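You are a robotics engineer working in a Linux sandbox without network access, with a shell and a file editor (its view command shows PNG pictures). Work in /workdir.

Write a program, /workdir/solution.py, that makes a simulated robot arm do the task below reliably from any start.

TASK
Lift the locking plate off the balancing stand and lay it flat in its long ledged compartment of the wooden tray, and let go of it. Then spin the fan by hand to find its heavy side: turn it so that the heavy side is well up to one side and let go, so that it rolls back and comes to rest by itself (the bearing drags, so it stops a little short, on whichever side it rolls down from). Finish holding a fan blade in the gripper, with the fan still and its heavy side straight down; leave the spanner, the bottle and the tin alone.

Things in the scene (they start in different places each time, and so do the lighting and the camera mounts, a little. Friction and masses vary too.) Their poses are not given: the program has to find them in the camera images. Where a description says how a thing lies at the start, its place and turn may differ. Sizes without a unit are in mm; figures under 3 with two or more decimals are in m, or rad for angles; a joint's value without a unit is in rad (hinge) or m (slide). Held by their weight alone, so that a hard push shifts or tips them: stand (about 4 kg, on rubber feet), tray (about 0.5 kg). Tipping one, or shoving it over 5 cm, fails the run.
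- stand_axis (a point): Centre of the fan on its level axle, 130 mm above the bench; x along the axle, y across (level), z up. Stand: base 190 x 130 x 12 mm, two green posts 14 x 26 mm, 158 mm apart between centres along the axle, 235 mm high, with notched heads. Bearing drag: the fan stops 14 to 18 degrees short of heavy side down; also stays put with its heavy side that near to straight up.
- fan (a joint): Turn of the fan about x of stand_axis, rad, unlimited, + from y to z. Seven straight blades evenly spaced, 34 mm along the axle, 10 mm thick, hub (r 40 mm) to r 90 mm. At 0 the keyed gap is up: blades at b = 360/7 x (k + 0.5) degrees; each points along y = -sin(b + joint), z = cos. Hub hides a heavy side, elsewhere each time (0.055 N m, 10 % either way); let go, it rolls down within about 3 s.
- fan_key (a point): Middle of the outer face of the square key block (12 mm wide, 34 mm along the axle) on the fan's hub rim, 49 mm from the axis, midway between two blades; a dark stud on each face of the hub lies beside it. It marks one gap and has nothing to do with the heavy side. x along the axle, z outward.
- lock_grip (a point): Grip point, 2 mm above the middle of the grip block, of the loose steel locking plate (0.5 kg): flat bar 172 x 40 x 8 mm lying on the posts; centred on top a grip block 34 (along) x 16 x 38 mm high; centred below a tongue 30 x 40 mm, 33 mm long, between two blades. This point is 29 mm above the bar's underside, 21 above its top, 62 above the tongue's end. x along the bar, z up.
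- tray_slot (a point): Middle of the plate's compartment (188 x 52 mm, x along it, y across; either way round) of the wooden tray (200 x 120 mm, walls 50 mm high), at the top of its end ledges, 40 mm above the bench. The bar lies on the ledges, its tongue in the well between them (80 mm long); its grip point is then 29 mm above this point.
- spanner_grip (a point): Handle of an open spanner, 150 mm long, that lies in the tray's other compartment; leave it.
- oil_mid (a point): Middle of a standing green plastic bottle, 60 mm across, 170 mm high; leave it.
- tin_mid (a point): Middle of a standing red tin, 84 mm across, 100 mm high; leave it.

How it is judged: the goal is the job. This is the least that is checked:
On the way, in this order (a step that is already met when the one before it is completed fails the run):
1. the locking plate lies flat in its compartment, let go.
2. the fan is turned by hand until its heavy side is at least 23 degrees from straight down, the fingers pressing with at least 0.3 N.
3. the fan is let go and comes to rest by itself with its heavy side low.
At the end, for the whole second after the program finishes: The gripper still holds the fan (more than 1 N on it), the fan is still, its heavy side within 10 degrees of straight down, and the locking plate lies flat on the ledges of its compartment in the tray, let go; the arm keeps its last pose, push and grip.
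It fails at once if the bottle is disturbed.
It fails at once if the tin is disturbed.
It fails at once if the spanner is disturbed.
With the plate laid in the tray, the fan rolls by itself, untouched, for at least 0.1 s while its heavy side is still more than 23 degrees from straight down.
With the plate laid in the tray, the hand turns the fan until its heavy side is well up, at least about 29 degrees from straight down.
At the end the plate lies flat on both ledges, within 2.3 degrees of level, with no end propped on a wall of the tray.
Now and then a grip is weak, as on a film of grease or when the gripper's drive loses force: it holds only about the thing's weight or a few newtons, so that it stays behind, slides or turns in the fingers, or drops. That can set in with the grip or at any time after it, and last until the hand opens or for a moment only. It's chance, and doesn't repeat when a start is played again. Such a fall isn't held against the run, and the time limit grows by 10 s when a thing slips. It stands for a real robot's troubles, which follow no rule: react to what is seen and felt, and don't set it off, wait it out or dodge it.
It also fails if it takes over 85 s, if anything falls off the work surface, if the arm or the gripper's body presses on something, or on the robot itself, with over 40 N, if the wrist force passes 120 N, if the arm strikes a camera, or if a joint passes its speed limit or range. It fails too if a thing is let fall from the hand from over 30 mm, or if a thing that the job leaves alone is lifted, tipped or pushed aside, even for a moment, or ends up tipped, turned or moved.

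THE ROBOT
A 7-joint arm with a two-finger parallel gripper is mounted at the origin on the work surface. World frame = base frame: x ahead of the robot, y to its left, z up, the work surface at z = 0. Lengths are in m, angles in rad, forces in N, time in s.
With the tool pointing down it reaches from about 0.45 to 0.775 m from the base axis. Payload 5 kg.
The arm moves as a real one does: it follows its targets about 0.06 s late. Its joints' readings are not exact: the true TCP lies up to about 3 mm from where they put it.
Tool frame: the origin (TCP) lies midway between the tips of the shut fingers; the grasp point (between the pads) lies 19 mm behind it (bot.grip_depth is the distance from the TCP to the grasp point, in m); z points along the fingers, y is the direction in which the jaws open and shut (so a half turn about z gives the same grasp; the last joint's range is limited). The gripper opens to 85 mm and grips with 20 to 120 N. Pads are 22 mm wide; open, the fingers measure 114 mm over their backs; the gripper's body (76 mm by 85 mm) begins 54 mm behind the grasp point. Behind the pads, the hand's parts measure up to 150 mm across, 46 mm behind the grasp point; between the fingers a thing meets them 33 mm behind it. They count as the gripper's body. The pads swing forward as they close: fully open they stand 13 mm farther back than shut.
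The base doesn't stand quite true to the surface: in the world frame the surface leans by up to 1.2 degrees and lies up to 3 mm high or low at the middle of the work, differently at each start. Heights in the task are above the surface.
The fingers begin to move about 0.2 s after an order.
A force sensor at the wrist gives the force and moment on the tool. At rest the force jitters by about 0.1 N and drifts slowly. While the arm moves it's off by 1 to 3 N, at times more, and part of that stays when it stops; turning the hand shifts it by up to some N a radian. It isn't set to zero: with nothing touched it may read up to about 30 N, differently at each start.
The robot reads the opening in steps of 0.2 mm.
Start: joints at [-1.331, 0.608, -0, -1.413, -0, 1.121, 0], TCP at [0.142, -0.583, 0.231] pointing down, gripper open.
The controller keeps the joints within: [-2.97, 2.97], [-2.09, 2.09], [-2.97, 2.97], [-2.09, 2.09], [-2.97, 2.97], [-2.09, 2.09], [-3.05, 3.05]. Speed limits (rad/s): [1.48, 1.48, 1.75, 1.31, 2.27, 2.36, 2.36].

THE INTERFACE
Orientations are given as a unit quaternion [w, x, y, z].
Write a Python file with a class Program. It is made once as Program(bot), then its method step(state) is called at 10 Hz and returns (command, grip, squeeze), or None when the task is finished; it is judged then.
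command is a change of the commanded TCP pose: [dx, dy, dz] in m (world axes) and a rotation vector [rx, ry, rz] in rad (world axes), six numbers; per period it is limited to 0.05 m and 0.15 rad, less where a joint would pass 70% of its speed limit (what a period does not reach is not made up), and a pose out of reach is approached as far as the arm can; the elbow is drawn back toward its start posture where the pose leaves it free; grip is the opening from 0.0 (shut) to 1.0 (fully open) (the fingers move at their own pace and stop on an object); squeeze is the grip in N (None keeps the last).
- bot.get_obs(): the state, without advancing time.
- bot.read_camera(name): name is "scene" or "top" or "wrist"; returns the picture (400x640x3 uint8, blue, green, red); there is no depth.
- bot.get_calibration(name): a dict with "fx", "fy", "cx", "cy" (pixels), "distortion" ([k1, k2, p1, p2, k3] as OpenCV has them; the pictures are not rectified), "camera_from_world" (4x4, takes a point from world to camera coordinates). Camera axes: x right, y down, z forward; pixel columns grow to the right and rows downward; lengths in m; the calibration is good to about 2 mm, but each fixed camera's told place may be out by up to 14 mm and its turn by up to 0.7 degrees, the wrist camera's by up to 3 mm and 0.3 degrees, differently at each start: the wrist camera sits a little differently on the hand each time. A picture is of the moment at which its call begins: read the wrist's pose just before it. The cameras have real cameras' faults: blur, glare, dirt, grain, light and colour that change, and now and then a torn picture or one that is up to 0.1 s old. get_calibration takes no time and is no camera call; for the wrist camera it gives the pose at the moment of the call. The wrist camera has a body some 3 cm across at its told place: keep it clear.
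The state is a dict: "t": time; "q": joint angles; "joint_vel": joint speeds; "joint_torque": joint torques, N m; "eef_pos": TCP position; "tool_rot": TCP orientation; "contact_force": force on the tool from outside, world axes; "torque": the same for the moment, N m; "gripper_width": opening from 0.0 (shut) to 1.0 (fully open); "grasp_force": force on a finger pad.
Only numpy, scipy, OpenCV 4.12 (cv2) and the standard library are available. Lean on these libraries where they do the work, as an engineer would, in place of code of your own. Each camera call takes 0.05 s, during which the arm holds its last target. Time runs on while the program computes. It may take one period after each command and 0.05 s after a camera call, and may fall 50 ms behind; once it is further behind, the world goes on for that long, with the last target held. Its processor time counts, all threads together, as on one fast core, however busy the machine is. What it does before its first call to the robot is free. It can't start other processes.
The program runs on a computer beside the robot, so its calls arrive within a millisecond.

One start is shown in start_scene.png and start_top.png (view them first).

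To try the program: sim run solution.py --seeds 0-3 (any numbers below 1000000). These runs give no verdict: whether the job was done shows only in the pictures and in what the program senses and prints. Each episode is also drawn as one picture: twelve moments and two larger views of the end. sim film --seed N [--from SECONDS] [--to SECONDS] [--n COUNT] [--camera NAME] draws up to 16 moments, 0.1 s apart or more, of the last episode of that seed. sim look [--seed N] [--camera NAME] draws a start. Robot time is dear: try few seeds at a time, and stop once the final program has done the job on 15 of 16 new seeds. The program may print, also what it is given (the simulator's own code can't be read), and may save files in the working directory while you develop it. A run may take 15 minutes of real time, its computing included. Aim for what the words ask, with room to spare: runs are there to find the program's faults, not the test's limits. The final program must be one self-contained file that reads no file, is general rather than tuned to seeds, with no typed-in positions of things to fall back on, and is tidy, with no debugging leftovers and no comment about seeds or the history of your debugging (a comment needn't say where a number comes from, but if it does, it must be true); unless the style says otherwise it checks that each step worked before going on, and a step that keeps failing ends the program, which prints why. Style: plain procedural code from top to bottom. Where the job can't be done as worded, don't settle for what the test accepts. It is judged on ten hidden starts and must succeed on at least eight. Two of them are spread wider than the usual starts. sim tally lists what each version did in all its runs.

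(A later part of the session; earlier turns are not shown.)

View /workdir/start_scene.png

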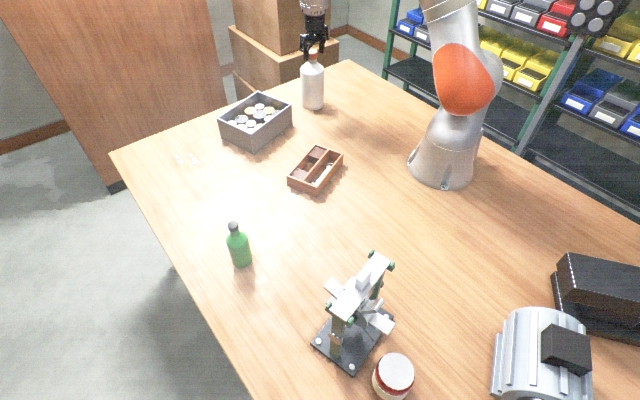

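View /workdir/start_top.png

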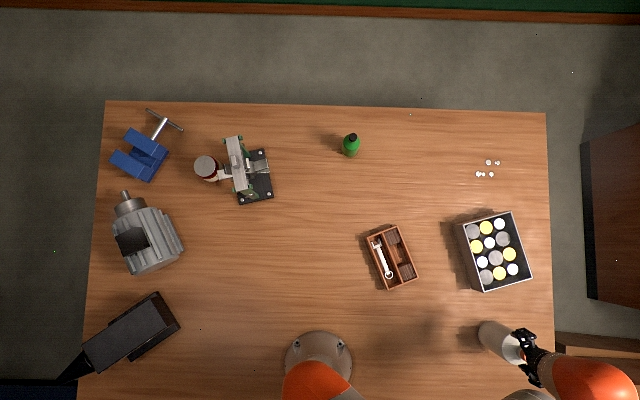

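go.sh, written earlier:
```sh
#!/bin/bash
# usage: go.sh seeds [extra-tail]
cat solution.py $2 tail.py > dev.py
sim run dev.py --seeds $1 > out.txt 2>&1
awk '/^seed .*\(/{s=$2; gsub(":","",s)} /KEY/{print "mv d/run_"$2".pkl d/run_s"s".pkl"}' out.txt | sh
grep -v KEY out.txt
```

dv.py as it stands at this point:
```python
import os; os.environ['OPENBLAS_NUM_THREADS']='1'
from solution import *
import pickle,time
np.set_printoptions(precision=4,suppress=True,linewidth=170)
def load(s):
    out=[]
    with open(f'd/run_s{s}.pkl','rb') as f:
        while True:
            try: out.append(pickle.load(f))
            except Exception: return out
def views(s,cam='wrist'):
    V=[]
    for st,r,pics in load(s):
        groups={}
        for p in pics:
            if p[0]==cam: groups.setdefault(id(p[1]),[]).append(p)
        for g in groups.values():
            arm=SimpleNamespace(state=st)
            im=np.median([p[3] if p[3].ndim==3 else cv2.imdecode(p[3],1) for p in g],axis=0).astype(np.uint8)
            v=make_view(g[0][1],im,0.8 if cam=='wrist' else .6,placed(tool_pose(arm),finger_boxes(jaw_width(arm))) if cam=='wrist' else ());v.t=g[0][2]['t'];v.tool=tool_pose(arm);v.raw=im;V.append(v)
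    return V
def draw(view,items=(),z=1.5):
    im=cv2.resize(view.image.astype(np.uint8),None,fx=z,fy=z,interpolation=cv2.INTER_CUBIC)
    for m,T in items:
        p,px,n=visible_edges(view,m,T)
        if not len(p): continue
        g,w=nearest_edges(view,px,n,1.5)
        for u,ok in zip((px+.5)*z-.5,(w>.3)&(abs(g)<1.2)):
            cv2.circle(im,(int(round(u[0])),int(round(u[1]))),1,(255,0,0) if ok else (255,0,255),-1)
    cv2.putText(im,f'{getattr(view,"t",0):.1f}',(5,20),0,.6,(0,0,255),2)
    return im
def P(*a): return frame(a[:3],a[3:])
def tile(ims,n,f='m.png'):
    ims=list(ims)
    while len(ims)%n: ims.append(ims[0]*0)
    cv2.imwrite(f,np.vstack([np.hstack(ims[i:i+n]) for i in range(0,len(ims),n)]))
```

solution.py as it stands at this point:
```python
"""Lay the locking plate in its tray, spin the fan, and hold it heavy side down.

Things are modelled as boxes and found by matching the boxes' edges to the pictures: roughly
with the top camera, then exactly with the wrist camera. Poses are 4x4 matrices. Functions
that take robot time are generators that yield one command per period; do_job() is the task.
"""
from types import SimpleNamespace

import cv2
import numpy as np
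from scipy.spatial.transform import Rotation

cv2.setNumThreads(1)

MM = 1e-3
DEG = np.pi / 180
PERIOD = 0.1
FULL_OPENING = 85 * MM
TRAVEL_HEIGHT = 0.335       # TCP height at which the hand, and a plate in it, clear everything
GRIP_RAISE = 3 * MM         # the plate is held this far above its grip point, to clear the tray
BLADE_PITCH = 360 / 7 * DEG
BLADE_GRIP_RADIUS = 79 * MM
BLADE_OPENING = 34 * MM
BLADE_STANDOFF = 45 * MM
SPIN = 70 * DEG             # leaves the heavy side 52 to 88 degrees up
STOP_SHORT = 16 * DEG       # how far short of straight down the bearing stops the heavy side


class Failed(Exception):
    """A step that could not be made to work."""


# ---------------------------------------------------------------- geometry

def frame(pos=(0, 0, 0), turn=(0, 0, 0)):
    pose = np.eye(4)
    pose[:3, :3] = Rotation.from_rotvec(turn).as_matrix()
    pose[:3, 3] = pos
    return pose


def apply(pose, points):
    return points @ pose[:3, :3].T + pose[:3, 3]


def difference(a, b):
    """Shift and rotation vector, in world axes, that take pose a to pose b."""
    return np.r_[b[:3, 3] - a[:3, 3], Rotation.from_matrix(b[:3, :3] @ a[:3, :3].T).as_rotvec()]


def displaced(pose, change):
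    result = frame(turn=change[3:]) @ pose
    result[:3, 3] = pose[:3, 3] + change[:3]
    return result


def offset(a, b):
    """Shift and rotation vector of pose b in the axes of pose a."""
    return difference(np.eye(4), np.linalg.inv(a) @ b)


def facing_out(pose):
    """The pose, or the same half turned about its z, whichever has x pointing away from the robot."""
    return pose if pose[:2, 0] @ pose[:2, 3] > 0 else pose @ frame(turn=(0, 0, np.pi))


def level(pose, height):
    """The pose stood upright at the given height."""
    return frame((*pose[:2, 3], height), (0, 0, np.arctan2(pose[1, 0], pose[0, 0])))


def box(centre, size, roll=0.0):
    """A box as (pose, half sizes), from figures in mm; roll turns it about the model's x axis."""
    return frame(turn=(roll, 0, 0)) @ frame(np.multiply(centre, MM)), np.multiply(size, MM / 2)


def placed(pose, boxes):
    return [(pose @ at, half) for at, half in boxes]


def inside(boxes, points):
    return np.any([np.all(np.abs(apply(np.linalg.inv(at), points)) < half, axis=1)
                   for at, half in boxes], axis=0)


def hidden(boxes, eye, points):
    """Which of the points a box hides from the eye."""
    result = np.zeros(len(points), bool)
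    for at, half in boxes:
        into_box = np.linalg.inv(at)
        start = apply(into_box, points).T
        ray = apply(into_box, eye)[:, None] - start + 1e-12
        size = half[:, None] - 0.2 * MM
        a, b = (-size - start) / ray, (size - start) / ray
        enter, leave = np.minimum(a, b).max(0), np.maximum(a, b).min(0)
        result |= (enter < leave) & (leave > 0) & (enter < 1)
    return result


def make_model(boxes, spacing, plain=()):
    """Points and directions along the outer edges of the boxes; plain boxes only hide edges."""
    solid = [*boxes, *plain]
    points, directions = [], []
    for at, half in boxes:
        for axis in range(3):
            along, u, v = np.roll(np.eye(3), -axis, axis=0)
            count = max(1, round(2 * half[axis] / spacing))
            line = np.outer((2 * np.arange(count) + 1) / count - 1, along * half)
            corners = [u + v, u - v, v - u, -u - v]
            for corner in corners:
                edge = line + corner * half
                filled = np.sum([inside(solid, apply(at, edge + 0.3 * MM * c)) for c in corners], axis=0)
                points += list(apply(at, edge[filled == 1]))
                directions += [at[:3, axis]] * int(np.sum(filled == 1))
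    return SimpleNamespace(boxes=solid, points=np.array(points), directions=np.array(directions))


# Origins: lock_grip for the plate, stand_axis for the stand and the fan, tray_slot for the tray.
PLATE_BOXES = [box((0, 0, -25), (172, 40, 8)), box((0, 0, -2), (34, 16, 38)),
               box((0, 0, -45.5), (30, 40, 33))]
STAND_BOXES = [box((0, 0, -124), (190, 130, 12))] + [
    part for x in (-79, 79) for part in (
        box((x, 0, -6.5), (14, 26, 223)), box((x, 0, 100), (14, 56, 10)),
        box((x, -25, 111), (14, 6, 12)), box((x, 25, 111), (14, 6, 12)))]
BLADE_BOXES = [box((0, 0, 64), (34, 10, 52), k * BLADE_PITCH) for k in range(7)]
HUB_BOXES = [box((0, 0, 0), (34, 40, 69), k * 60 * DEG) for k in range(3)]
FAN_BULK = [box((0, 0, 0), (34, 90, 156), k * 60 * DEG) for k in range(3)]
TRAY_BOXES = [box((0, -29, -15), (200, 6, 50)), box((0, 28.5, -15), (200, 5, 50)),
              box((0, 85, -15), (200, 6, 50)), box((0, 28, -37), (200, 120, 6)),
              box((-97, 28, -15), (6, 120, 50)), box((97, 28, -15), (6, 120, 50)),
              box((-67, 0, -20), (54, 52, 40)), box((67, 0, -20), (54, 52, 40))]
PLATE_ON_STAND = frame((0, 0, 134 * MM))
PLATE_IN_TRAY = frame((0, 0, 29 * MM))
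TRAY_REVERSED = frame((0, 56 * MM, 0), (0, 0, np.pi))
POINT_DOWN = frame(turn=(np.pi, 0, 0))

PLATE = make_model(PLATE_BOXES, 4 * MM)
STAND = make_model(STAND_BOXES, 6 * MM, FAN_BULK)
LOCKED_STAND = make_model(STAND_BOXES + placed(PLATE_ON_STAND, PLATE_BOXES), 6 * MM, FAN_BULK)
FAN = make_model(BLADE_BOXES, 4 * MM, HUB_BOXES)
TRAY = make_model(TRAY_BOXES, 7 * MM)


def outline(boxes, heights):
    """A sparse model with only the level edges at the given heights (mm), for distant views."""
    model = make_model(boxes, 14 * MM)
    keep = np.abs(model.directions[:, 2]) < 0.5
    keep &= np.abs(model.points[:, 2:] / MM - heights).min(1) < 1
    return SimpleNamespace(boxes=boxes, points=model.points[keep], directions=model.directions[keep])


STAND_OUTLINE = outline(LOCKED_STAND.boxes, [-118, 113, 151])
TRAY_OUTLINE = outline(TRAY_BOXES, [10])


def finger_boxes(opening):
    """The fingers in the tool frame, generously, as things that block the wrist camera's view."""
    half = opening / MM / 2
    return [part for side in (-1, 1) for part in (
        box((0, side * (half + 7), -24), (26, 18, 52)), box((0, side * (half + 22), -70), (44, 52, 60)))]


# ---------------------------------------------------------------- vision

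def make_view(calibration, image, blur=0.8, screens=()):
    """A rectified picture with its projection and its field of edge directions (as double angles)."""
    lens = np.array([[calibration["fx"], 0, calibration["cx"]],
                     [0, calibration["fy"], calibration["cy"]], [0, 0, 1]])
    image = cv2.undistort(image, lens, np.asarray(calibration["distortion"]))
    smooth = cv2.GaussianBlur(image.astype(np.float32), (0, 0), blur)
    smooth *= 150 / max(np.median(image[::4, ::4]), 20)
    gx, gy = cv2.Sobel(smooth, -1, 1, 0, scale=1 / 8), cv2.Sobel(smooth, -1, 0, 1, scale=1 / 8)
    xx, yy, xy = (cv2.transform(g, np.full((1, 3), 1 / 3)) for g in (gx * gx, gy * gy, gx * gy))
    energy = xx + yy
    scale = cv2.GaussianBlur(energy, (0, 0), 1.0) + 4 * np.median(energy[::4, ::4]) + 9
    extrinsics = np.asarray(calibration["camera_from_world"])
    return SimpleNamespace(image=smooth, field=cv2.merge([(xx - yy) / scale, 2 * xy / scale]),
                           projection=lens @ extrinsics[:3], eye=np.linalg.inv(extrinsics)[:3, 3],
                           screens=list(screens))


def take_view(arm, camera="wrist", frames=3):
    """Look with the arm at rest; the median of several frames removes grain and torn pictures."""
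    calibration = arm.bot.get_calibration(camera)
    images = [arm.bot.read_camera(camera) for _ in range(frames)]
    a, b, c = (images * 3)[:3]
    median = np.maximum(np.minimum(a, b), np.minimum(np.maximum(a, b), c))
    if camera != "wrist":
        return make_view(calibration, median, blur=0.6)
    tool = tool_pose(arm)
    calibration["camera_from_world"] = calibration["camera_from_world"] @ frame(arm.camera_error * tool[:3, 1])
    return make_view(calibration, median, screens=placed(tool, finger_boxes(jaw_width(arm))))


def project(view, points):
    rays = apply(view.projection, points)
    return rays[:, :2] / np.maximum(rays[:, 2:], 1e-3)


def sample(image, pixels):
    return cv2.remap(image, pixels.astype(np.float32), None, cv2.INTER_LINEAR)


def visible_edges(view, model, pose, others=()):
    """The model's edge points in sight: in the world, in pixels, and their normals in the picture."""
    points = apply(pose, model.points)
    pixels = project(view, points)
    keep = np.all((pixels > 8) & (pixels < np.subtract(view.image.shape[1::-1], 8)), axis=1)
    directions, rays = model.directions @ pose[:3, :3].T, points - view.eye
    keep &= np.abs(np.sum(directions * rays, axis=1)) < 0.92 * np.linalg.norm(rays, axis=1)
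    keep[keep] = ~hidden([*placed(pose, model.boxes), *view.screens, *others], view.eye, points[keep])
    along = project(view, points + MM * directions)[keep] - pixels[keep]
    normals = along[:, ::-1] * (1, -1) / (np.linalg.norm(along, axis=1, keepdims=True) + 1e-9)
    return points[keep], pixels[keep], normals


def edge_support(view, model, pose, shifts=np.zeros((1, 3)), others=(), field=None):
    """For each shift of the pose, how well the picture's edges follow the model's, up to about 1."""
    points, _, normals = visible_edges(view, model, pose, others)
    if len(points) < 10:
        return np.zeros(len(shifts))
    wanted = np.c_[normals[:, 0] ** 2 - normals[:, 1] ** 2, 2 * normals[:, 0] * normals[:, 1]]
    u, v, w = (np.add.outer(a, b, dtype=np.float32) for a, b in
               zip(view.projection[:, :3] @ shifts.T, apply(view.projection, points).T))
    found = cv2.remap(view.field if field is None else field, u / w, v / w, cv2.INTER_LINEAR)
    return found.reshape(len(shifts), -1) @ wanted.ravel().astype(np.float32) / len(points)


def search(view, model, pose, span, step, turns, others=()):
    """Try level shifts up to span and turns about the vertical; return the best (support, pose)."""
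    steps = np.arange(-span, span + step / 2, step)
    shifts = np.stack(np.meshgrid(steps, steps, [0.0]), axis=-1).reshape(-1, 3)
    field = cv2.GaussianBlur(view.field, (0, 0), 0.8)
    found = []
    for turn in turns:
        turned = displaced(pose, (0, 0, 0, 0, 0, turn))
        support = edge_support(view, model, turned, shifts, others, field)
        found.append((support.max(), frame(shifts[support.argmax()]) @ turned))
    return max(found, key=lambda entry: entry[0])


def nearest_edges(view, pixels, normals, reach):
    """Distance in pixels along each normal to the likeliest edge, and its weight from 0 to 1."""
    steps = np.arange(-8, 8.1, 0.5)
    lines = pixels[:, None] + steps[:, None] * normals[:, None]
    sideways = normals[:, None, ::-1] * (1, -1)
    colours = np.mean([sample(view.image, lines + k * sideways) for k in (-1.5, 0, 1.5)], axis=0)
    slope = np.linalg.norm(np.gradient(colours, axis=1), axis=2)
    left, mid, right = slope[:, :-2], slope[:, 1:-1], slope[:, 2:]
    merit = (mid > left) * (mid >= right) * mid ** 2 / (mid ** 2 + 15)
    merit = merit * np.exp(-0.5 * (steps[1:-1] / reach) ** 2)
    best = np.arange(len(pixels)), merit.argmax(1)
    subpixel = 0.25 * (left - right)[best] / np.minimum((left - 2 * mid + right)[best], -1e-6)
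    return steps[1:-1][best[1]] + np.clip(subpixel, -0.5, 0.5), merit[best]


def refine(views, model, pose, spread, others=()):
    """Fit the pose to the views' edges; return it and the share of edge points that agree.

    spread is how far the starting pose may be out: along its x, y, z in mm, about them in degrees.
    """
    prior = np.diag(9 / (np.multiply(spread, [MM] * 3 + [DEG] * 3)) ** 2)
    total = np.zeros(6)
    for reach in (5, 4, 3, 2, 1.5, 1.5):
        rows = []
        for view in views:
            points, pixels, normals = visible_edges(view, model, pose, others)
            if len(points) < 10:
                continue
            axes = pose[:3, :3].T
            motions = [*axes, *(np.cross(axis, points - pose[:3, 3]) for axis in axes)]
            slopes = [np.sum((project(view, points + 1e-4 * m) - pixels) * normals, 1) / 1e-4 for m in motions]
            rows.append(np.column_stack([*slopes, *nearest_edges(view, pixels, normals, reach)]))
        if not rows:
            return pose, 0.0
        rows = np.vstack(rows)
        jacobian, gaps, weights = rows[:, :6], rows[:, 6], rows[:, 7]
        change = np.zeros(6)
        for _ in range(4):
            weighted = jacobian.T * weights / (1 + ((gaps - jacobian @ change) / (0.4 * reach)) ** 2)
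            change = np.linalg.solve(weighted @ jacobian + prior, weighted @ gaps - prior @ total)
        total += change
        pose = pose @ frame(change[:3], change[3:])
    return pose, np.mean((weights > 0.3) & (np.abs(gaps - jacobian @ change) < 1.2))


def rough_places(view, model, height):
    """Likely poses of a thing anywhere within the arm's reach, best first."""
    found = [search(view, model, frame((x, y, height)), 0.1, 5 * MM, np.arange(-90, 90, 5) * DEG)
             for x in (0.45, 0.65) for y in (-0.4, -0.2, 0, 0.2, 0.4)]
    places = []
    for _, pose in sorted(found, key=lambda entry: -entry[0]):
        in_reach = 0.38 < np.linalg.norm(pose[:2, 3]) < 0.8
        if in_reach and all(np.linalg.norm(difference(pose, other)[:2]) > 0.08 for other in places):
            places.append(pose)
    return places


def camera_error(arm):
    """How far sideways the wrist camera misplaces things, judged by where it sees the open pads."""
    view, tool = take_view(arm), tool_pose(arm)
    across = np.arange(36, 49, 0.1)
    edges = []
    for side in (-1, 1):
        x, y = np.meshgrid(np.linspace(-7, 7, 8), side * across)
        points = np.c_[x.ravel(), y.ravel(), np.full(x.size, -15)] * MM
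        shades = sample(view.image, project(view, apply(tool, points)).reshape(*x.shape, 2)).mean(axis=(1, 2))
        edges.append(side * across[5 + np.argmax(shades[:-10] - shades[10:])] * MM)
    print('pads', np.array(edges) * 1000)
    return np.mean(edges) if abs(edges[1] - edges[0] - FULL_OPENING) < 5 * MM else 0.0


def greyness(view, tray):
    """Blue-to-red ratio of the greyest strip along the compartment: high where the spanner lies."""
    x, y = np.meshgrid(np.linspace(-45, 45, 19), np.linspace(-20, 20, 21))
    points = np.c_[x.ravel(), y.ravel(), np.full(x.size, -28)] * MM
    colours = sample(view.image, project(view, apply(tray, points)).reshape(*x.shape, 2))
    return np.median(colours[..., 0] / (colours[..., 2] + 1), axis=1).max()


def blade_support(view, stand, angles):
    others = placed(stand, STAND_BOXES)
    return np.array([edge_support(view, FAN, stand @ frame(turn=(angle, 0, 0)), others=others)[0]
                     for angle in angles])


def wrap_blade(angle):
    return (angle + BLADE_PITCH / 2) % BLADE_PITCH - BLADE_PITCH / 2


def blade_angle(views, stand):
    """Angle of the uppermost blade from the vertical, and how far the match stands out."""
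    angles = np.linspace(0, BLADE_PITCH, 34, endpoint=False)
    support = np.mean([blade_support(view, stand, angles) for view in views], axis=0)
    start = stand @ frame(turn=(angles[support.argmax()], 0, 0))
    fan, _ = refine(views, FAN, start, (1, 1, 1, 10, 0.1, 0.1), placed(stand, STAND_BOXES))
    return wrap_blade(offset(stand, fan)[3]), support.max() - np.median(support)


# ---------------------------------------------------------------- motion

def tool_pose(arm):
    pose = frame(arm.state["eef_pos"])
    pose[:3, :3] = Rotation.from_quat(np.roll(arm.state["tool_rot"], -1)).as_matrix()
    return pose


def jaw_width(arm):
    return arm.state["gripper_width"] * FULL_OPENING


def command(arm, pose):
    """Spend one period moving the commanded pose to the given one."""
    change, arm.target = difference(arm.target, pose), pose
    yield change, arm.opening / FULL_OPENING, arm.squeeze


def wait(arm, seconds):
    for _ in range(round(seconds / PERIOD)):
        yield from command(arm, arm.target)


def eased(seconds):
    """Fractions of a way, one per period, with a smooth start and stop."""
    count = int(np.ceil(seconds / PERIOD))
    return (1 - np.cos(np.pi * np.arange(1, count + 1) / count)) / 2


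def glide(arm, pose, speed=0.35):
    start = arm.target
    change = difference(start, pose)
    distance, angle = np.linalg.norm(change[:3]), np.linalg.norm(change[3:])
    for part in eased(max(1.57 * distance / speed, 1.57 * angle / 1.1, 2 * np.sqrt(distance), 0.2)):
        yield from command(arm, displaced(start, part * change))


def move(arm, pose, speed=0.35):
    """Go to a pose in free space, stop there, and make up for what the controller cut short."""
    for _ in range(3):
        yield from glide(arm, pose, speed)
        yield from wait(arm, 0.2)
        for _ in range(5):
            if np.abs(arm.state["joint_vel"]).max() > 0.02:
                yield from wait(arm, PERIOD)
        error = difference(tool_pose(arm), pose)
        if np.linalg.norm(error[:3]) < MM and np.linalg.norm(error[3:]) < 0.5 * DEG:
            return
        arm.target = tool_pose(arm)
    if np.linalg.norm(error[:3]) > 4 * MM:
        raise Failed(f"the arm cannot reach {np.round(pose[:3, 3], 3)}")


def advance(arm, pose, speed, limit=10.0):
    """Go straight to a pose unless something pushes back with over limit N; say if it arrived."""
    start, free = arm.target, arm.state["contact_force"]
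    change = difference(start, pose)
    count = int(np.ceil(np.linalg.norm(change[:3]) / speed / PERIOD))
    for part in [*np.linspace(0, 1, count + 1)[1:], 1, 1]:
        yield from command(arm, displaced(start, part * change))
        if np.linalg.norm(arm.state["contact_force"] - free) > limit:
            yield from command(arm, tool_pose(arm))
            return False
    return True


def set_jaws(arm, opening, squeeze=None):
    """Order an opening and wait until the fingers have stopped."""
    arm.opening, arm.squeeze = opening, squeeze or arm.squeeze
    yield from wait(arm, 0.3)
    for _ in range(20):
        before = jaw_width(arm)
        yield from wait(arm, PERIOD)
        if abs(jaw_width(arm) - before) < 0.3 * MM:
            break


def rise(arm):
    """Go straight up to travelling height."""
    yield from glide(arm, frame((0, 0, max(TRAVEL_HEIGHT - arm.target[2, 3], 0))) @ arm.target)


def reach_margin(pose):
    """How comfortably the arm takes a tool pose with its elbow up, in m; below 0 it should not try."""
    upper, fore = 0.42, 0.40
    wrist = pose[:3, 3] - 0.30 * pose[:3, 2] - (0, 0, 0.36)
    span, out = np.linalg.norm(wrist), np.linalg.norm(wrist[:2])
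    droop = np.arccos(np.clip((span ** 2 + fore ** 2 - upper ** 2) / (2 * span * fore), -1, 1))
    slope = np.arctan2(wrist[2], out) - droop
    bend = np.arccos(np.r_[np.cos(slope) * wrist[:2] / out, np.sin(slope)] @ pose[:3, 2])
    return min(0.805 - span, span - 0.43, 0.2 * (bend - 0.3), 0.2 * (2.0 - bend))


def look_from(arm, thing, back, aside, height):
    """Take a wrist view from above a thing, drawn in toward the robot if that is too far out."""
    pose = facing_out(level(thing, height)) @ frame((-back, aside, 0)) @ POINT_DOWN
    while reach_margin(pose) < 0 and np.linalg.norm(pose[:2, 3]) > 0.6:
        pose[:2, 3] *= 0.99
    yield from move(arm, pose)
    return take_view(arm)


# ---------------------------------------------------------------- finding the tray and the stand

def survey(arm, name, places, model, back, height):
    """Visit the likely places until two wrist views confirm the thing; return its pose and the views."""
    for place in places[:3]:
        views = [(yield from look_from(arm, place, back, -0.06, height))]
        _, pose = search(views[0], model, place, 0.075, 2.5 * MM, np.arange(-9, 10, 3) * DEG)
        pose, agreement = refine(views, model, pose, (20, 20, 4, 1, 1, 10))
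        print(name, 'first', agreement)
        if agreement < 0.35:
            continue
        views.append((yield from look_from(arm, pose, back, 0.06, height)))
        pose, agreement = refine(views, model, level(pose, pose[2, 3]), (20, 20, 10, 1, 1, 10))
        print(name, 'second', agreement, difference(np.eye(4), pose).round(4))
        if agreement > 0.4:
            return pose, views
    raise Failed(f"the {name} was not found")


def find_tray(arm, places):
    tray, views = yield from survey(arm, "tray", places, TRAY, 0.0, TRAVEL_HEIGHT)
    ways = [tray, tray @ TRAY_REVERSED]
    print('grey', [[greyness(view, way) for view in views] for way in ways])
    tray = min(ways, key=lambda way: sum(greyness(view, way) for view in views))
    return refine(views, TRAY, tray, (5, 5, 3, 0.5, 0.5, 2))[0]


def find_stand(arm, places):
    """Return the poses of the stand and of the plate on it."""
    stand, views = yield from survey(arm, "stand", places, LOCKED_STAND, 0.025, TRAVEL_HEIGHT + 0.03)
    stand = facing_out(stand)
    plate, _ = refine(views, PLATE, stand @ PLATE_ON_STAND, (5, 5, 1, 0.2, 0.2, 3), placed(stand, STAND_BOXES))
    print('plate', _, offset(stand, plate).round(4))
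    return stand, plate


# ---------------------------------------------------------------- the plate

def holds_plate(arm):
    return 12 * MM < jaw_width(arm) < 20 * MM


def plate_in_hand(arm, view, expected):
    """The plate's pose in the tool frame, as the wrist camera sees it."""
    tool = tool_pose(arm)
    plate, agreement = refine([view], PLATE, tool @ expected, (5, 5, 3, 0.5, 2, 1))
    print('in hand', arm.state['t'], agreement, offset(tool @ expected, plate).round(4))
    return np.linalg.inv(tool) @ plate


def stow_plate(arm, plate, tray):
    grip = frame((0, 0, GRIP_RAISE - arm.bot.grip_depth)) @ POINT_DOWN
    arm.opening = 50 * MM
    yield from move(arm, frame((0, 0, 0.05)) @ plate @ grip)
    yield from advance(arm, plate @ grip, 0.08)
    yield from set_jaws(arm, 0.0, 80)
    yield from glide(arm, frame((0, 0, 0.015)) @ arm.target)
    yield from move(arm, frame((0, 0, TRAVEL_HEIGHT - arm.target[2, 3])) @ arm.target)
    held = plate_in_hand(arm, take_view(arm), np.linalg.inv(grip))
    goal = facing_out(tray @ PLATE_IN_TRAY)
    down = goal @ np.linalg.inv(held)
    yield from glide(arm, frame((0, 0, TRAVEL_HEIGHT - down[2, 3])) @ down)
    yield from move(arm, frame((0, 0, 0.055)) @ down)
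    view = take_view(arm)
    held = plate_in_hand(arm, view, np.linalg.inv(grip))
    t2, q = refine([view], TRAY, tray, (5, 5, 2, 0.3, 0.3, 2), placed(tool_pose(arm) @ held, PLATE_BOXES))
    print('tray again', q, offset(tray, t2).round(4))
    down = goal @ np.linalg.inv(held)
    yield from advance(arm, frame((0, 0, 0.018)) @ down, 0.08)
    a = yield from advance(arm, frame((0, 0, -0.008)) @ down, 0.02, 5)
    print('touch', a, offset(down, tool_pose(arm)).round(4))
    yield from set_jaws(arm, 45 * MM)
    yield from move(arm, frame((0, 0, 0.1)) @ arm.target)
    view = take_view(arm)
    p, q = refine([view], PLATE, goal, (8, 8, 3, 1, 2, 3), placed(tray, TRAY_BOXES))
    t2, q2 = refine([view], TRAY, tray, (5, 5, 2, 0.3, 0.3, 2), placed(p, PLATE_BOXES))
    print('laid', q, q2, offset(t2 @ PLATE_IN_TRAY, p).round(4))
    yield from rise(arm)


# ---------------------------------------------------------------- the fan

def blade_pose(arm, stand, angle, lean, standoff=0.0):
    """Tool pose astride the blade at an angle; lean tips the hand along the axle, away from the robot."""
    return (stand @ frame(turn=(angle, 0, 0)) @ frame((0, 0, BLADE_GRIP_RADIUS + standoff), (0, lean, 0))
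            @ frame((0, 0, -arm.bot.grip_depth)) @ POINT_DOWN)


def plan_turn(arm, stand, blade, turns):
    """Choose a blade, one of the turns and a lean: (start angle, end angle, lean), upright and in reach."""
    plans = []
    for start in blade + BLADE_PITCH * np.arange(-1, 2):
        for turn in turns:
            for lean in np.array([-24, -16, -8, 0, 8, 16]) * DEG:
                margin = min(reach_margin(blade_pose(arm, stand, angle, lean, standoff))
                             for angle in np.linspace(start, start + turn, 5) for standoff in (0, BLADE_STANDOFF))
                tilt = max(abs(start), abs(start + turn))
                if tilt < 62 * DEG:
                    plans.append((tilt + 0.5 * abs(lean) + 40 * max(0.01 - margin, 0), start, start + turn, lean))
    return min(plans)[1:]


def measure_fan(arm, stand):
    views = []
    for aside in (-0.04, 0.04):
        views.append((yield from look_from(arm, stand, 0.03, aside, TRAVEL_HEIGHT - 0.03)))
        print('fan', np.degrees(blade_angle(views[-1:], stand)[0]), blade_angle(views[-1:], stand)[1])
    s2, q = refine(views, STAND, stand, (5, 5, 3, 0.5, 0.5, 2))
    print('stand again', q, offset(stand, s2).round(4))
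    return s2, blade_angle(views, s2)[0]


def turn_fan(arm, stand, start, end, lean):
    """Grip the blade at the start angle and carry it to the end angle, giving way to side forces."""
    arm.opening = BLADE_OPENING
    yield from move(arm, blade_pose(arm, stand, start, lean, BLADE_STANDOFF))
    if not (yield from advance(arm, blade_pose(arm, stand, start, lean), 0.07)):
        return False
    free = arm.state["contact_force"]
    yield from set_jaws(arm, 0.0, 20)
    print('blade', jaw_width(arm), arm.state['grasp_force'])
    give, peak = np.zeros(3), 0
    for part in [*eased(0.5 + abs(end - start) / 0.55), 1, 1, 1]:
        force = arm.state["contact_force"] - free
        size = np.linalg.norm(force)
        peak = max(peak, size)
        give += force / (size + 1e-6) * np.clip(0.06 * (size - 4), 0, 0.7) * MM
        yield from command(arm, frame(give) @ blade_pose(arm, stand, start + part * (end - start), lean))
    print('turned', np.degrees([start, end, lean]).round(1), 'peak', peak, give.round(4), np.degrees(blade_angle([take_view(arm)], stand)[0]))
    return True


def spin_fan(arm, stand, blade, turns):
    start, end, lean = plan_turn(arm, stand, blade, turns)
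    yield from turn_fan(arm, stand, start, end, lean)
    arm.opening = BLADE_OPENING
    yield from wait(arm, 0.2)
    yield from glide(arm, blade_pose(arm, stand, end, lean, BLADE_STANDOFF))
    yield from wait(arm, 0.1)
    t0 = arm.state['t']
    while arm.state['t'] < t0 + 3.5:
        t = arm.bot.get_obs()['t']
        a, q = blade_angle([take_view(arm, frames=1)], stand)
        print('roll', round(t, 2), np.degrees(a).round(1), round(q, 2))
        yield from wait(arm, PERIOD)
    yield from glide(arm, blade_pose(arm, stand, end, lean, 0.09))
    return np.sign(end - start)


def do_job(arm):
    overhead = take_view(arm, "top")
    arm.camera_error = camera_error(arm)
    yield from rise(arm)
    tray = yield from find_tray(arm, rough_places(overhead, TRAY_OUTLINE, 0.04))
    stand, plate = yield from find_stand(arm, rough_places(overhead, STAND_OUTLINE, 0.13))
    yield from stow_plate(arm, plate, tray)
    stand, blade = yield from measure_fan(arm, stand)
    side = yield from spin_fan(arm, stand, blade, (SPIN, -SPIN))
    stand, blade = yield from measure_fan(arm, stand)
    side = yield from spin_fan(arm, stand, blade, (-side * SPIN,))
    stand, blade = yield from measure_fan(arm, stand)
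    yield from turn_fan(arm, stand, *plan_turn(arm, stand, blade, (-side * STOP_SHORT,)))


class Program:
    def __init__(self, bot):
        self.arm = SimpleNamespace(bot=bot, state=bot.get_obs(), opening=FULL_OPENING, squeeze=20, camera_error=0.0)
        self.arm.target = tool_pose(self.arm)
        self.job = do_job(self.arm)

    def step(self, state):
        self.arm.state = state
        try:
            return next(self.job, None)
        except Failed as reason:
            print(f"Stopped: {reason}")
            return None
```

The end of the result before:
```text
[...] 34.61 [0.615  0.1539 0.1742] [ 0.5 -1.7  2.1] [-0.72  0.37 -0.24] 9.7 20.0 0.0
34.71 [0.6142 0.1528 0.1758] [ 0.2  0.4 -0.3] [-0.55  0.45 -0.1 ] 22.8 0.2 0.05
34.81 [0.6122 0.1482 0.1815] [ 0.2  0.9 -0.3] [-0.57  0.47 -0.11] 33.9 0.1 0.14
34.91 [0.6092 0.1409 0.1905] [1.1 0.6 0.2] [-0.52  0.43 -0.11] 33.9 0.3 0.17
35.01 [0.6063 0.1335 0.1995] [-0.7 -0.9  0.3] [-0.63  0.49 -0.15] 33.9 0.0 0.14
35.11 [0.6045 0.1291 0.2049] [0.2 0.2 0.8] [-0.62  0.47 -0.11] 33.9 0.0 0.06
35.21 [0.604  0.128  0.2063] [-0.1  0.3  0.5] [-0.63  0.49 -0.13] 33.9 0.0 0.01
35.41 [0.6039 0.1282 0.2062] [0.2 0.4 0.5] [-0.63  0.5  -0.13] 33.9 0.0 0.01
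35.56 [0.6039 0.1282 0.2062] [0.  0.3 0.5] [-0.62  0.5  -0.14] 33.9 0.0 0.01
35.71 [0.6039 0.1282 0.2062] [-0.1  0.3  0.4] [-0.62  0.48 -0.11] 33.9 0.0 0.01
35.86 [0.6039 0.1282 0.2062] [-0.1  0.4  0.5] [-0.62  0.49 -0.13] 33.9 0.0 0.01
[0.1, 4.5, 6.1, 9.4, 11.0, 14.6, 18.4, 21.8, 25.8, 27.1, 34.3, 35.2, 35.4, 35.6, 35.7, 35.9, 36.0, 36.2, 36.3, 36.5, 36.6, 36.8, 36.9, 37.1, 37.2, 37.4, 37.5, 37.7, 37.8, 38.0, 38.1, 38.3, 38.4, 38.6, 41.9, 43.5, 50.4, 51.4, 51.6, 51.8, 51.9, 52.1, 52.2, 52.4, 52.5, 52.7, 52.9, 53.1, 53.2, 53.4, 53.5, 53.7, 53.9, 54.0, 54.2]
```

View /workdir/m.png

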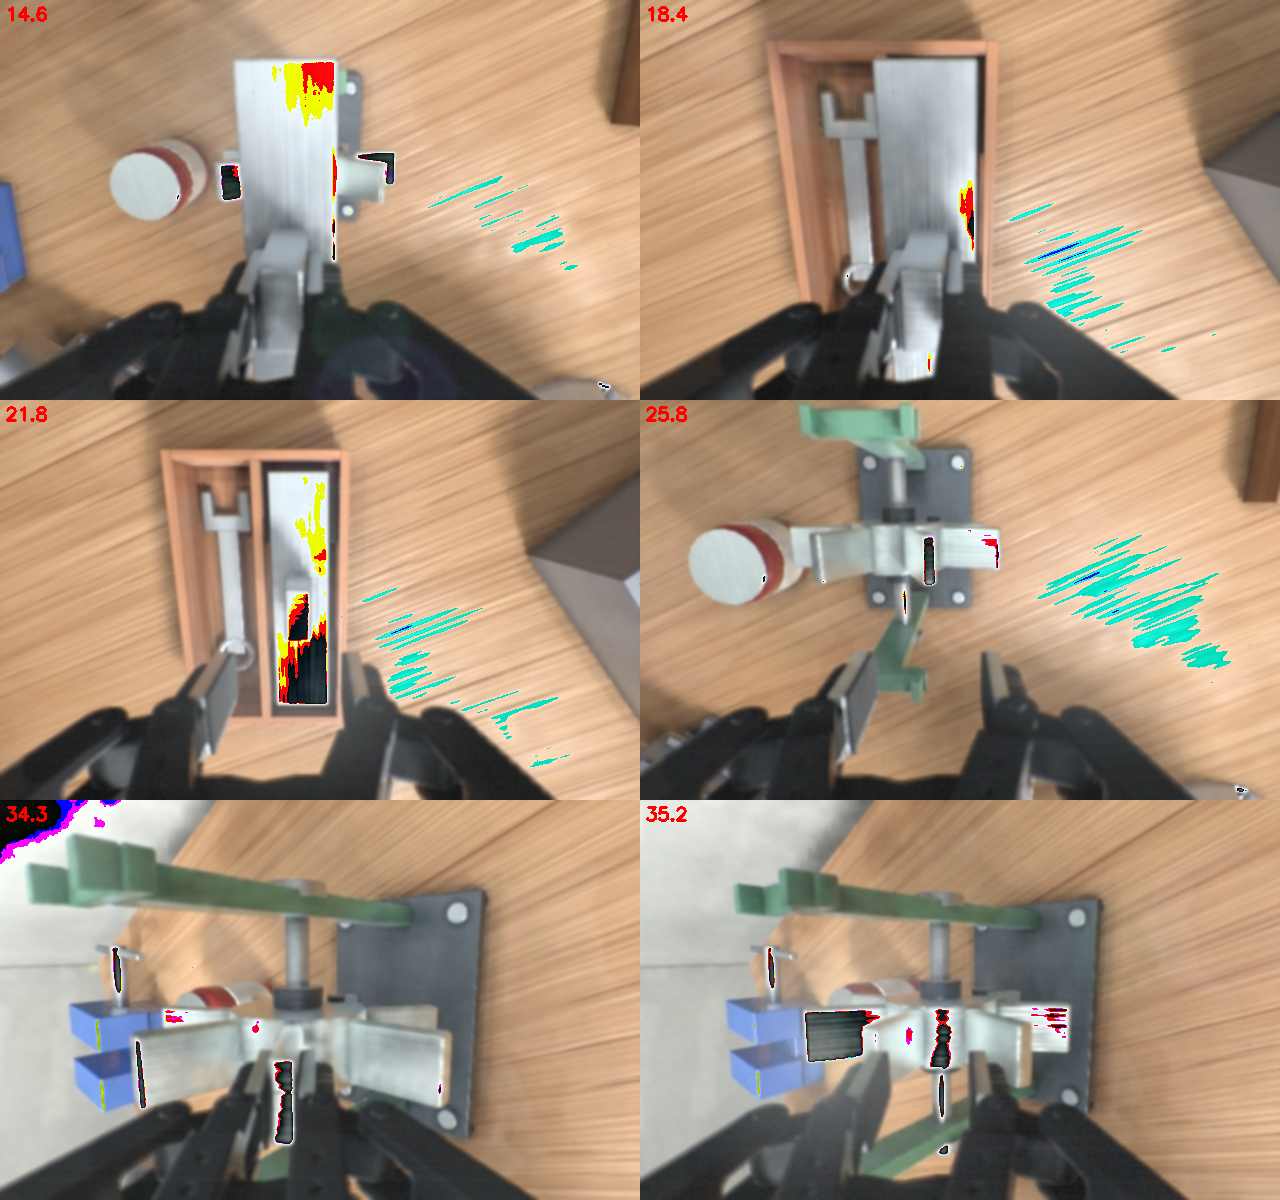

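```bash
cd /workdir; sed -i 's/view.image.astype(np.uint8)/np.clip(view.image*.85,0,255).astype(np.uint8)/' dv.py; python3 - <<'E'
s=open('solution.py').read()
def rep(a,b):
    global s
    assert s.count(a)==1,a
    s=s.replace(a,b)
rep("""    a = yield from advance(arm, frame((0, 0, -0.008)) @ down, 0.02, 5)
""","""    yield from advance(arm, frame((0, 0, 0.003)) @ down, 0.025, 5)
    a = yield from advance(arm, frame((0, 0, -0.006)) @ down, 0.007, 4)
""")
i=s.index("def measure_fan"); j=s.index("class Program")
s=s[:i]+'''def measure_fan(arm, stand):
    """Look at the unlocked stand from above; return its pose and the uppermost blade's angle."""
    views = []
    for aside in (-0.04, 0.04):
        views.append((yield from look_from(arm, stand, 0.03, aside, TRAVEL_HEIGHT - 0.03)))
    s0 = stand
    stand, agreement = refine(views, STAND, stand, (5, 5, 3, 0.5, 0.5, 2))
    blade, clarity = blade_angle(views[-1:], stand)
    print('stand again', agreement, offset(s0, stand).round(4), np.degrees(blade), clarity)
    return stand, blade


def circle_to(arm, stand, pose):
    """Go to a pose round the outside of the fan."""
    start = arm.target
    change = difference(start, pose)
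    radii = [np.linalg.norm(offset(stand, end)[1:3]) for end in (start, pose)]
    for part in eased(max(np.linalg.norm(change[3:]) / 0.55, 2.5 * np.sqrt(np.linalg.norm(change[:3])), 0.2)):
        way = displaced(start, part * change)
        outward = offset(stand, way)[:3] * (0, 1, 1)
        way[:3, 3] += stand[:3, :3] @ outward * (np.interp(part, (0, 1), radii) / np.linalg.norm(outward) - 1)
        yield from command(arm, way)
    yield from move(arm, pose)


def holds_blade(arm):
    return 7 * MM < jaw_width(arm) < 13 * MM and arm.state["grasp_force"] > 1.5


def turn_fan(arm, stand, start, end, lean):
    """Grip the blade at the start angle and carry it to the end angle; say if it is held there."""
    arm.opening = BLADE_OPENING
    yield from circle_to(arm, stand, blade_pose(arm, stand, start, lean, BLADE_STANDOFF))
    seen = blade_angle([take_view(arm)], stand)
    print('before', np.degrees(wrap_blade(seen[0] - start)), seen[1])
    if abs(wrap_blade(seen[0] - start)) > 5 * DEG:
        return False
    if not (yield from advance(arm, blade_pose(arm, stand, start, lean), 0.07)):
        return False
    free = arm.state["contact_force"]
    yield from set_jaws(arm, 0.0, 20)
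    if not holds_blade(arm):
        return False
    give, peak = np.zeros(3), 0
    for part in [*eased(0.5 + abs(end - start) / 0.45), 1, 1, 1]:
        force = arm.state["contact_force"] - free
        size = np.linalg.norm(force)
        peak = max(peak, size)
        give += force / (size + 1e-6) * np.clip(0.06 * (size - 4), 0, 0.7) * MM
        yield from command(arm, frame(give) @ blade_pose(arm, stand, start + part * (end - start), lean))
    seen = blade_angle([take_view(arm)], stand)
    print('turned', arm.state['t'], np.degrees([start, end, lean]).round(1), 'peak', peak, give.round(4), np.degrees(wrap_blade(seen[0] - end)), seen[1], arm.state['grasp_force'])
    return holds_blade(arm) and abs(wrap_blade(seen[0] - end)) < 4 * DEG


def let_go_of_fan(arm, stand):
    """Open and draw the fingers straight out from between the blades."""
    outward = offset(stand, arm.target)[:3] * (0, 1, 1)
    radius = np.linalg.norm(outward)
    clear = BLADE_GRIP_RADIUS + BLADE_STANDOFF - arm.bot.grip_depth
    arm.opening = BLADE_OPENING
    yield from wait(arm, 0.2)
    yield from glide(arm, frame(stand[:3, :3] @ outward * max(clear / radius - 1, 0)) @ arm.target)
    yield from wait(arm, PERIOD)


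def watch_fan(arm, stand):
    """Watch until the fan rests; return the blade angle and the way it rolled (+1, -1, or 0 if unclear)."""
    angles = []
    for _ in range(45):
        angles.append(blade_angle([take_view(arm, frames=1)], stand)[0])
        yield from wait(arm, PERIOD)
        recent = wrap_blade(np.array(angles[-7:]) - angles[-1])
        if len(angles) >= 10 and np.sum(np.abs(recent) > 0.6 * DEG) <= 1:
            steps = wrap_blade(np.diff(angles))
            votes = np.sum(np.sign(steps[(np.abs(steps) > 0.7 * DEG) & (np.abs(steps) < 22 * DEG)]))
            print('roll', np.degrees(angles).round(1), votes)
            return blade_angle([take_view(arm)], stand)[0], np.sign(votes) * (abs(votes) >= 3)
    raise Failed("the fan was not seen to come to rest")


def find_heavy_side(arm, stand, blade):
    """Spin the fan; return the blade angle at which it rests and the turn still needed to heavy side down."""
    for _ in range(3):
        turned = yield from turn_fan(arm, stand, *plan_turn(arm, stand, blade, (SPIN, -SPIN)))
        yield from let_go_of_fan(arm, stand)
        blade, way = yield from watch_fan(arm, stand)
        if turned and way:
            return blade, way * STOP_SHORT
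        print("The spin did not show the heavy side; spinning again.")
    raise Failed("the fan could not be turned and seen to roll back")


def hold_heavy_side_down(arm, stand, blade, turn):
    goal = blade + turn
    for _ in range(3):
        if (yield from turn_fan(arm, stand, *plan_turn(arm, stand, blade, (wrap_blade(goal - blade),)))):
            return
        print("The blade is not held where it should be; gripping again.")
        yield from let_go_of_fan(arm, stand)
        blade, _ = yield from watch_fan(arm, stand)
    raise Failed("the fan could not be held with its heavy side down")


def do_job(arm):
    overhead = take_view(arm, "top")
    arm.camera_error = camera_error(arm)
    yield from rise(arm)
    tray = yield from find_tray(arm, rough_places(overhead, TRAY_OUTLINE, 0.04))
    stand, plate = yield from find_stand(arm, rough_places(overhead, STAND_OUTLINE, 0.13))
    yield from stow_plate(arm, plate, tray)
    stand, blade = yield from measure_fan(arm, stand)
    blade, turn = yield from find_heavy_side(arm, stand, blade)
    yield from hold_heavy_side_down(arm, stand, blade, turn)


'''+s[j:]
rep("""    goal = facing_out(tray @ PLATE_IN_TRAY)
""","""    if not holds_plate(arm):
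        take_view(arm, 'top'); take_view(arm, 'scene')
        raise Failed('lost')
    goal = facing_out(tray @ PLATE_IN_TRAY)
""")
rep("""    t2, q = refine([view], TRAY""","""    if not holds_plate(arm):
        take_view(arm, 'top'); take_view(arm, 'scene')
        raise Failed('lost')
    t2, q = refine([view], TRAY""")
open('solution.py','w').write(s)
E
./go.sh 6-11
```

```text
seed 6: ran (43.5 s, 2.05 s of it while the program computed)
  peaks (forces smoothed over 0.04 s; joint_speed as a share of its limit): {'wrist_N': 10.63, 'joint_speed': 0.7}
  printed:
    pads [-41.3  44. ]
    tray first 0.7788461538461539
    tray second 0.8634751773049646 [ 0.6522 -0.2952  0.0396 -0.0035  0.0032  0.3207]
    grey [[np.float32(0.6513954), np.float32(0.6774134)], [np.float32(0.88618237), np.float32(0.94460124)]]
    stand first 0.7607655502392344
    stand second 0.7020725388601037 [ 0.5986  0.0859  0.1309 -0.0016  0.0139 -0.2031]
    plate 0.6728395061728395 [-0.0001  0.      0.1339 -0.0003  0.0001 -0.0021]
    in hand 14.8083 0.8095238095238095 [-0.0004 -0.0003 -0.     -0.0003  0.0004  0.0013]
    in hand 18.0583 0.9538461538461539 [-0.0003 -0.0002  0.0004  0.0002 -0.0068  0.0023]
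    tray again 0.8888888888888888 [-0.0007  0.      0.0004  0.0001  0.0001 -0.0007]
    touch False [-0.      0.      0.0006  0.0001 -0.0001  0.    ]
    laid 0.8880597014925373 0.6747572815533981 [ 0.0005  0.0001 -0.0008 -0.0011 -0.0026 -0.0013]
    stand again 0.7191011235955056 [ 0.0002 -0.0006  0.0003  0.0022  0.004   0.004 ] -3.1239786077011926 0.34125787
    before -0.04005569745512008 0.31552914
    turned 33.6833 [ 48.3 -21.7   0. ] peak 7.01906495729631 [ 0.0004 -0.0007 -0.0018] 0.4097588394824699 0.26192474 20.678468942642212
    roll [-2.8  3.9  8.8 11.6 13.6 14.7 15.3 15.7 16.  16.2 16.2 16.2 16.3] 5.0
    before -0.44587594461641716 0.34875196
    turned 42.0 [16.4 32.4  0. ] peak 5.481184525495346 [-0.0003 -0.0005  0.0003] -0.5851100462555743 0.25884488 20.201996862888336
seed 7: ran (43.77 s, 1.57 s of it while the program computed)
  peaks (forces smoothed over 0.04 s; joint_speed as a share of its limit): {'wrist_N': 8.13, 'joint_speed': 0.49}
  printed:
    pads [-42.5  44.1]
    tray first 0.8044871794871795
    tray second 0.7872340425531915 [ 0.5431 -0.2527  0.0349  0.0044 -0.0014 -0.3029]
    grey [[np.float32(0.7004028), np.float32(0.7230586)], [np.float32(1.1310421), np.float32(1.1342063)]]
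    stand first 0.695852534562212
    stand second 0.63 [ 0.6978  0.17    0.1312  0.0192 -0.0094 -0.0326]
    plate 0.7329192546583851 [-0.0002 -0.0017  0.1345  0.     -0.0002 -0.0108]
    in hand 14.2833 0.8615384615384616 [ 0.      0.0006 -0.     -0.0007 -0.0011  0.0014]
    in hand 17.8333 0.9104477611940298 [ 0.0005  0.0009  0.0002  0.0011 -0.0053  0.0015]
    tray again 0.6481481481481481 [-0.0005 -0.0002  0.0004  0.0003  0.     -0.0016]
    touch False [-0.      0.      0.0003  0.     -0.0001 -0.    ]
    laid 0.9264705882352942 0.6941747572815534 [-0.0001  0.0002 -0.0009  0.0001 -0.0064  0.0006]
    stand again 0.7114754098360656 [ 0.0003 -0.0006  0.0014  0.0033  0.0024 -0.0041] 15.837860121002542 0.32817262
    before -1.1172105078956578 0.29659265
    turned 34.0583 [-35.6  34.4  -8. ] peak 8.504434942628686 [-0.0016 -0.0024  0.0035] -1.2739317905556122 0.17357673 19.41359281539917
    roll [10.5  7.3  3.5  0.3 -1.2 -2.6 -3.3 -4.1 -4.4 -4.6 -4.6 -4.8 -4.9 -4.9] -7.0
    before -0.6954379205265481 0.32166135
    turned 42.3167 [ -5. -21.   0.] peak 6.809021980843006 [ 0.0002 -0.0013 -0.0004] -1.4593230232011503 0.2994261 19.38091814517975
seed 8: ran (45.56 s, 1.41 s of it while the program computed)
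  peaks (forces smoothed over 0.04 s; joint_speed as a share of its limit): {'wrist_N': 35.32, 'joint_speed': 0.61}
  printed:
    pads [-42.6  44.3]
    tray first 0.8685897435897436
    tray second 0.8829787234042553 [ 0.3898 -0.285   0.0393 -0.0072  0.0022 -0.2154]
    grey [[np.float32(0.56939906), np.float32(0.6455411)], [np.float32(0.9841944), np.float32(0.99475104)]]
    stand first 0.7511737089201878
    stand second 0.712468193384224 [ 0.488   0.1132  0.1279  0.0004  0.0044 -0.1075]
    plate 0.7685185185185185 [ 0.0001  0.0001  0.1338 -0.0001 -0.0001 -0.003 ]
    in hand 14.2417 0.8923076923076924 [-0.0005  0.0011  0.0001 -0.001   0.0015 -0.0034]
    in hand 17.8917 0.9402985074626866 [-0.0001  0.0012 -0.0004  0.0005 -0.0019 -0.0004]
    tray again 0.7966101694915254 [-0.001   0.0002  0.0004  0.0001  0.0001 -0.0006]
    touch False [-0.      0.0001  0.0004  0.0002 -0.0003  0.0001]
    laid 0.8955223880597015 0.7729468599033816 [ 0.0011 -0.0006 -0.0008 -0.0008  0.0014  0.0007]
    stand again 0.7342192691029901 [-0.0001  0.0005  0.0005  0.0007  0.0042  0.0028] 21.21115161349643 0.36935556
    before 0.471972260574176 0.4567462
    turned 33.9083 [-30.2  39.8   0. ] peak 7.993301871461567 [-0.0009 -0.0025  0.0022] -1.135666899871352 0.29802287 19.429487586021423
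    roll [ 14.4 -24.  -11.8  -1.4   6.9  12.9  17.1  20.3  22.8  24.5 -25.5 -24.7 -24.  -23.5 -23.2 -22.9 -22.8 -22.7 -22.7 -22.6 -22.6] 12.0
    before -0.42370226334265065 0.426642
    turned 44.1083 [-22.6  -6.6   0. ] peak 6.782636411034189 [-0.0002 -0.0007  0.001 ] -1.315234576272913 0.36516917 19.58601862192154
seed 9: ran (50.93 s, 1.43 s of it while the program computed)
  peaks (forces smoothed over 0.04 s; joint_speed as a share of its limit): {'wrist_N': 20.37, 'joint_speed': 0.55}
  printed:
    pads [-40.2  43.8]
    tray first 0.7788461538461539
    tray second 0.774822695035461 [ 0.5224 -0.2526  0.0393 -0.0048  0.0017 -0.2411]
    grey [[np.float32(0.65017575), np.float32(0.7084945)], [np.float32(0.9617673), np.float32(0.9785068)]]
    stand first 0.7422222222222222
    stand second 0.7270471464019851 [0.4988 0.0259 0.1276 0.0001 0.0056 0.1692]
    plate 0.7951807228915663 [ 0.     -0.0001  0.1339  0.0001 -0.0001  0.0031]
    in hand 14.05 0.84375 [-0.0009  0.0001  0.0008 -0.0007 -0.0032 -0.0038]
    in hand 17.3 0.9206349206349206 [-0.0007 -0.0002  0.0005 -0.0004 -0.0005 -0.0009]
    tray again 0.865546218487395 [-0.0018 -0.0003 -0.0001  0.0003  0.0001 -0.0007]
    touch False [ 0.0001  0.     -0.0002 -0.      0.0001  0.    ]
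    laid 0.8666666666666667 0.751219512195122 [ 0.0023  0.0001 -0.0001 -0.0014 -0.0038  0.0027]
    stand again 0.6171617161716172 [-0.0001 -0.0003  0.0011 -0.0034  0.0029  0.0003] -6.426202333110957 0.28976774
    before -0.5353915634436064 0.2793277
    turned 33.1333 [ 45. -25.   0.] peak 5.558496409393088 [ 0.0004 -0.0001 -0.0007] -3.6293892464802955 0.2596193 22.004473507404327
    roll [-5.4  0.4  5.4  7.9  9.6 10.9 11.8 12.4 12.9 13.  13.2 13.3 13.4 13.5 13.5] 6.0
    before 0.8063241467148217 0.276798
    turned 41.8333 [13.5 29.5  0. ] peak 5.254464216885737 [-0.     -0.0002  0.0001] 4.092594112556296 0.22128743 22.353863418102264
    The blade is not held where it should be; gripping again.
    roll [-21.1 -21.1 -21.1 -21.1 -21.1 -21.1 -21.1 -21.1 -21.1 -21.1] 0.0
    before -0.29384714671321427 0.3033812
    turned 49.4833 [-21.1 -21.9   0. ] peak 2.221730887213426 [0. 0. 0.] -3.687416140866956 0.28721136 22.750714123249054
seed 10: ran (44.68 s, 1.77 s of it while the program computed)
  peaks (forces smoothed over 0.04 s; joint_speed as a share of its limit): {'wrist_N': 8.76, 'joint_speed': 0.64}
  printed:
    pads [-42.7  44. ]
    tray first 0.9206349206349206
    tray second 0.8968253968253969 [ 0.5864 -0.3758  0.0344 -0.0005  0.0016  0.1398]
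    grey [[np.float32(0.5170352), np.float32(0.5357982)], [np.float32(1.0077926), np.float32(1.0226504)]]
    stand first 0.7830188679245284
    stand second 0.7099236641221374 [ 0.5754  0.1558  0.1278  0.0065  0.0087 -0.3301]
    plate 0.7099697885196374 [ 0.     -0.      0.1339 -0.0003 -0.     -0.0004]
    in hand 14.7917 0.84375 [-0.0001  0.0016 -0.      0.0004  0.0013  0.0017]
    in hand 18.6417 0.9230769230769231 [-0.0001  0.0019  0.0005  0.0003 -0.0032  0.0005]
    tray again 1.0 [-0.0013 -0.0005  0.0003  0.0002  0.0001 -0.0014]
    touch False [-0.0002 -0.0001  0.0004  0.0004 -0.0005  0.    ]
    laid 0.925 0.8009708737864077 [ 0.0013  0.0004 -0.0004 -0.0029 -0.0051  0.0025]
    stand again 0.7282608695652174 [ 0.0002 -0.0001  0.001  -0.001   0.0055 -0.0013] -21.235069771135166 0.34217012
    before -0.43020664711142437 0.2972173
    turned 33.725 [ 30.2 -39.8   0. ] peak 8.854733810245524 [-0.0012 -0.0049 -0.0024] 0.49470458360521474 0.4280014 19.43535804748535
    roll [-17.2  17.    4.6  -5.9 -13.6 -20.4 -24.5  24.5  23.3  22.2  20.8  20.7  20.6  20.5  20.4  20.5] -10.0
    before -1.445569369079673 0.36766016
    turned 43.225 [20.4  4.4  0. ] peak 7.430555829104312 [-0.0004 -0.0014 -0.001 ] -0.7216936047326322 0.3239889 19.37286615371704
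seed 11: ran (43.16 s, 1.96 s of it while the program computed)
  peaks (forces smoothed over 0.04 s; joint_speed as a share of its limit): {'wrist_N': 9.03, 'joint_speed': 0.7}
  printed:
    pads [-39.9  43. ]
    tray first 0.7243589743589743
    tray second 0.75 [ 0.6701 -0.2587  0.0353 -0.0079 -0.005   0.0168]
    grey [[np.float32(0.4981307), np.float32(0.6073851)], [np.float32(0.9099411), np.float32(0.9370421)]]
    stand first 0.6713615023474179
    stand second 0.7171717171717171 [ 0.5232  0.0937  0.122  -0.0018 -0.0101 -0.6557]
    plate 0.7975460122699386 [-0.0003  0.0001  0.1339  0.     -0.0003 -0.0012]
    in hand 14.4583 0.8888888888888888 [-0.0009 -0.0001  0.0004 -0.0008 -0.0028 -0.0021]
    in hand 17.7083 0.9838709677419355 [-0.0006 -0.0001  0.0004 -0.0004  0.0013  0.0007]
    tray again 0.6890756302521008 [-0.001   0.0003  0.0007  0.0005 -0.0002 -0.0002]
    touch False [ 0.0007  0.0008  0.0001  0.      0.0001 -0.0018]
    laid 0.9343065693430657 0.6923076923076923 [ 0.0019 -0.0019  0.0004 -0.0038 -0.0118  0.0044]
    stand again 0.6761904761904762 [ 0.0002  0.0008  0.0005 -0.0014  0.0006  0.0037] 12.48065905333206 0.41184795
    before 0.11908152600560114 0.42161557
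    turned 32.9917 [-38.9  31.1   8. ] peak 7.044447459243692 [-0.0012 -0.0001  0.0026] -1.0929796953186668 0.2864254 19.568720161914825
    roll [12.6  6.2  1.7 -1.1 -2.5 -3.5 -4.3 -4.9 -5.1 -5.3 -5.5 -5.6 -5.6 -5.6] -6.0
    before -0.5693093076864076 0.41846287
    turned 41.7083 [ -5.7 -21.7   0. ] peak 6.308277608755683 [-0.0002 -0.0006 -0.0002] -1.351117722295302 0.33780038 20.140119194984436
seed 6 drawn, picture: /workdir/pics/film_33_6.png
seed 7 drawn, picture: /workdir/pics/film_33_7.png
seed 8 drawn, picture: /workdir/pics/film_33_8.png
seed 9 drawn, picture: /workdir/pics/film_33_9.png
seed 10 drawn, picture: /workdir/pics/film_33_10.png
seed 11 drawn, picture: /workdir/pics/film_33_11.png
6 run
```

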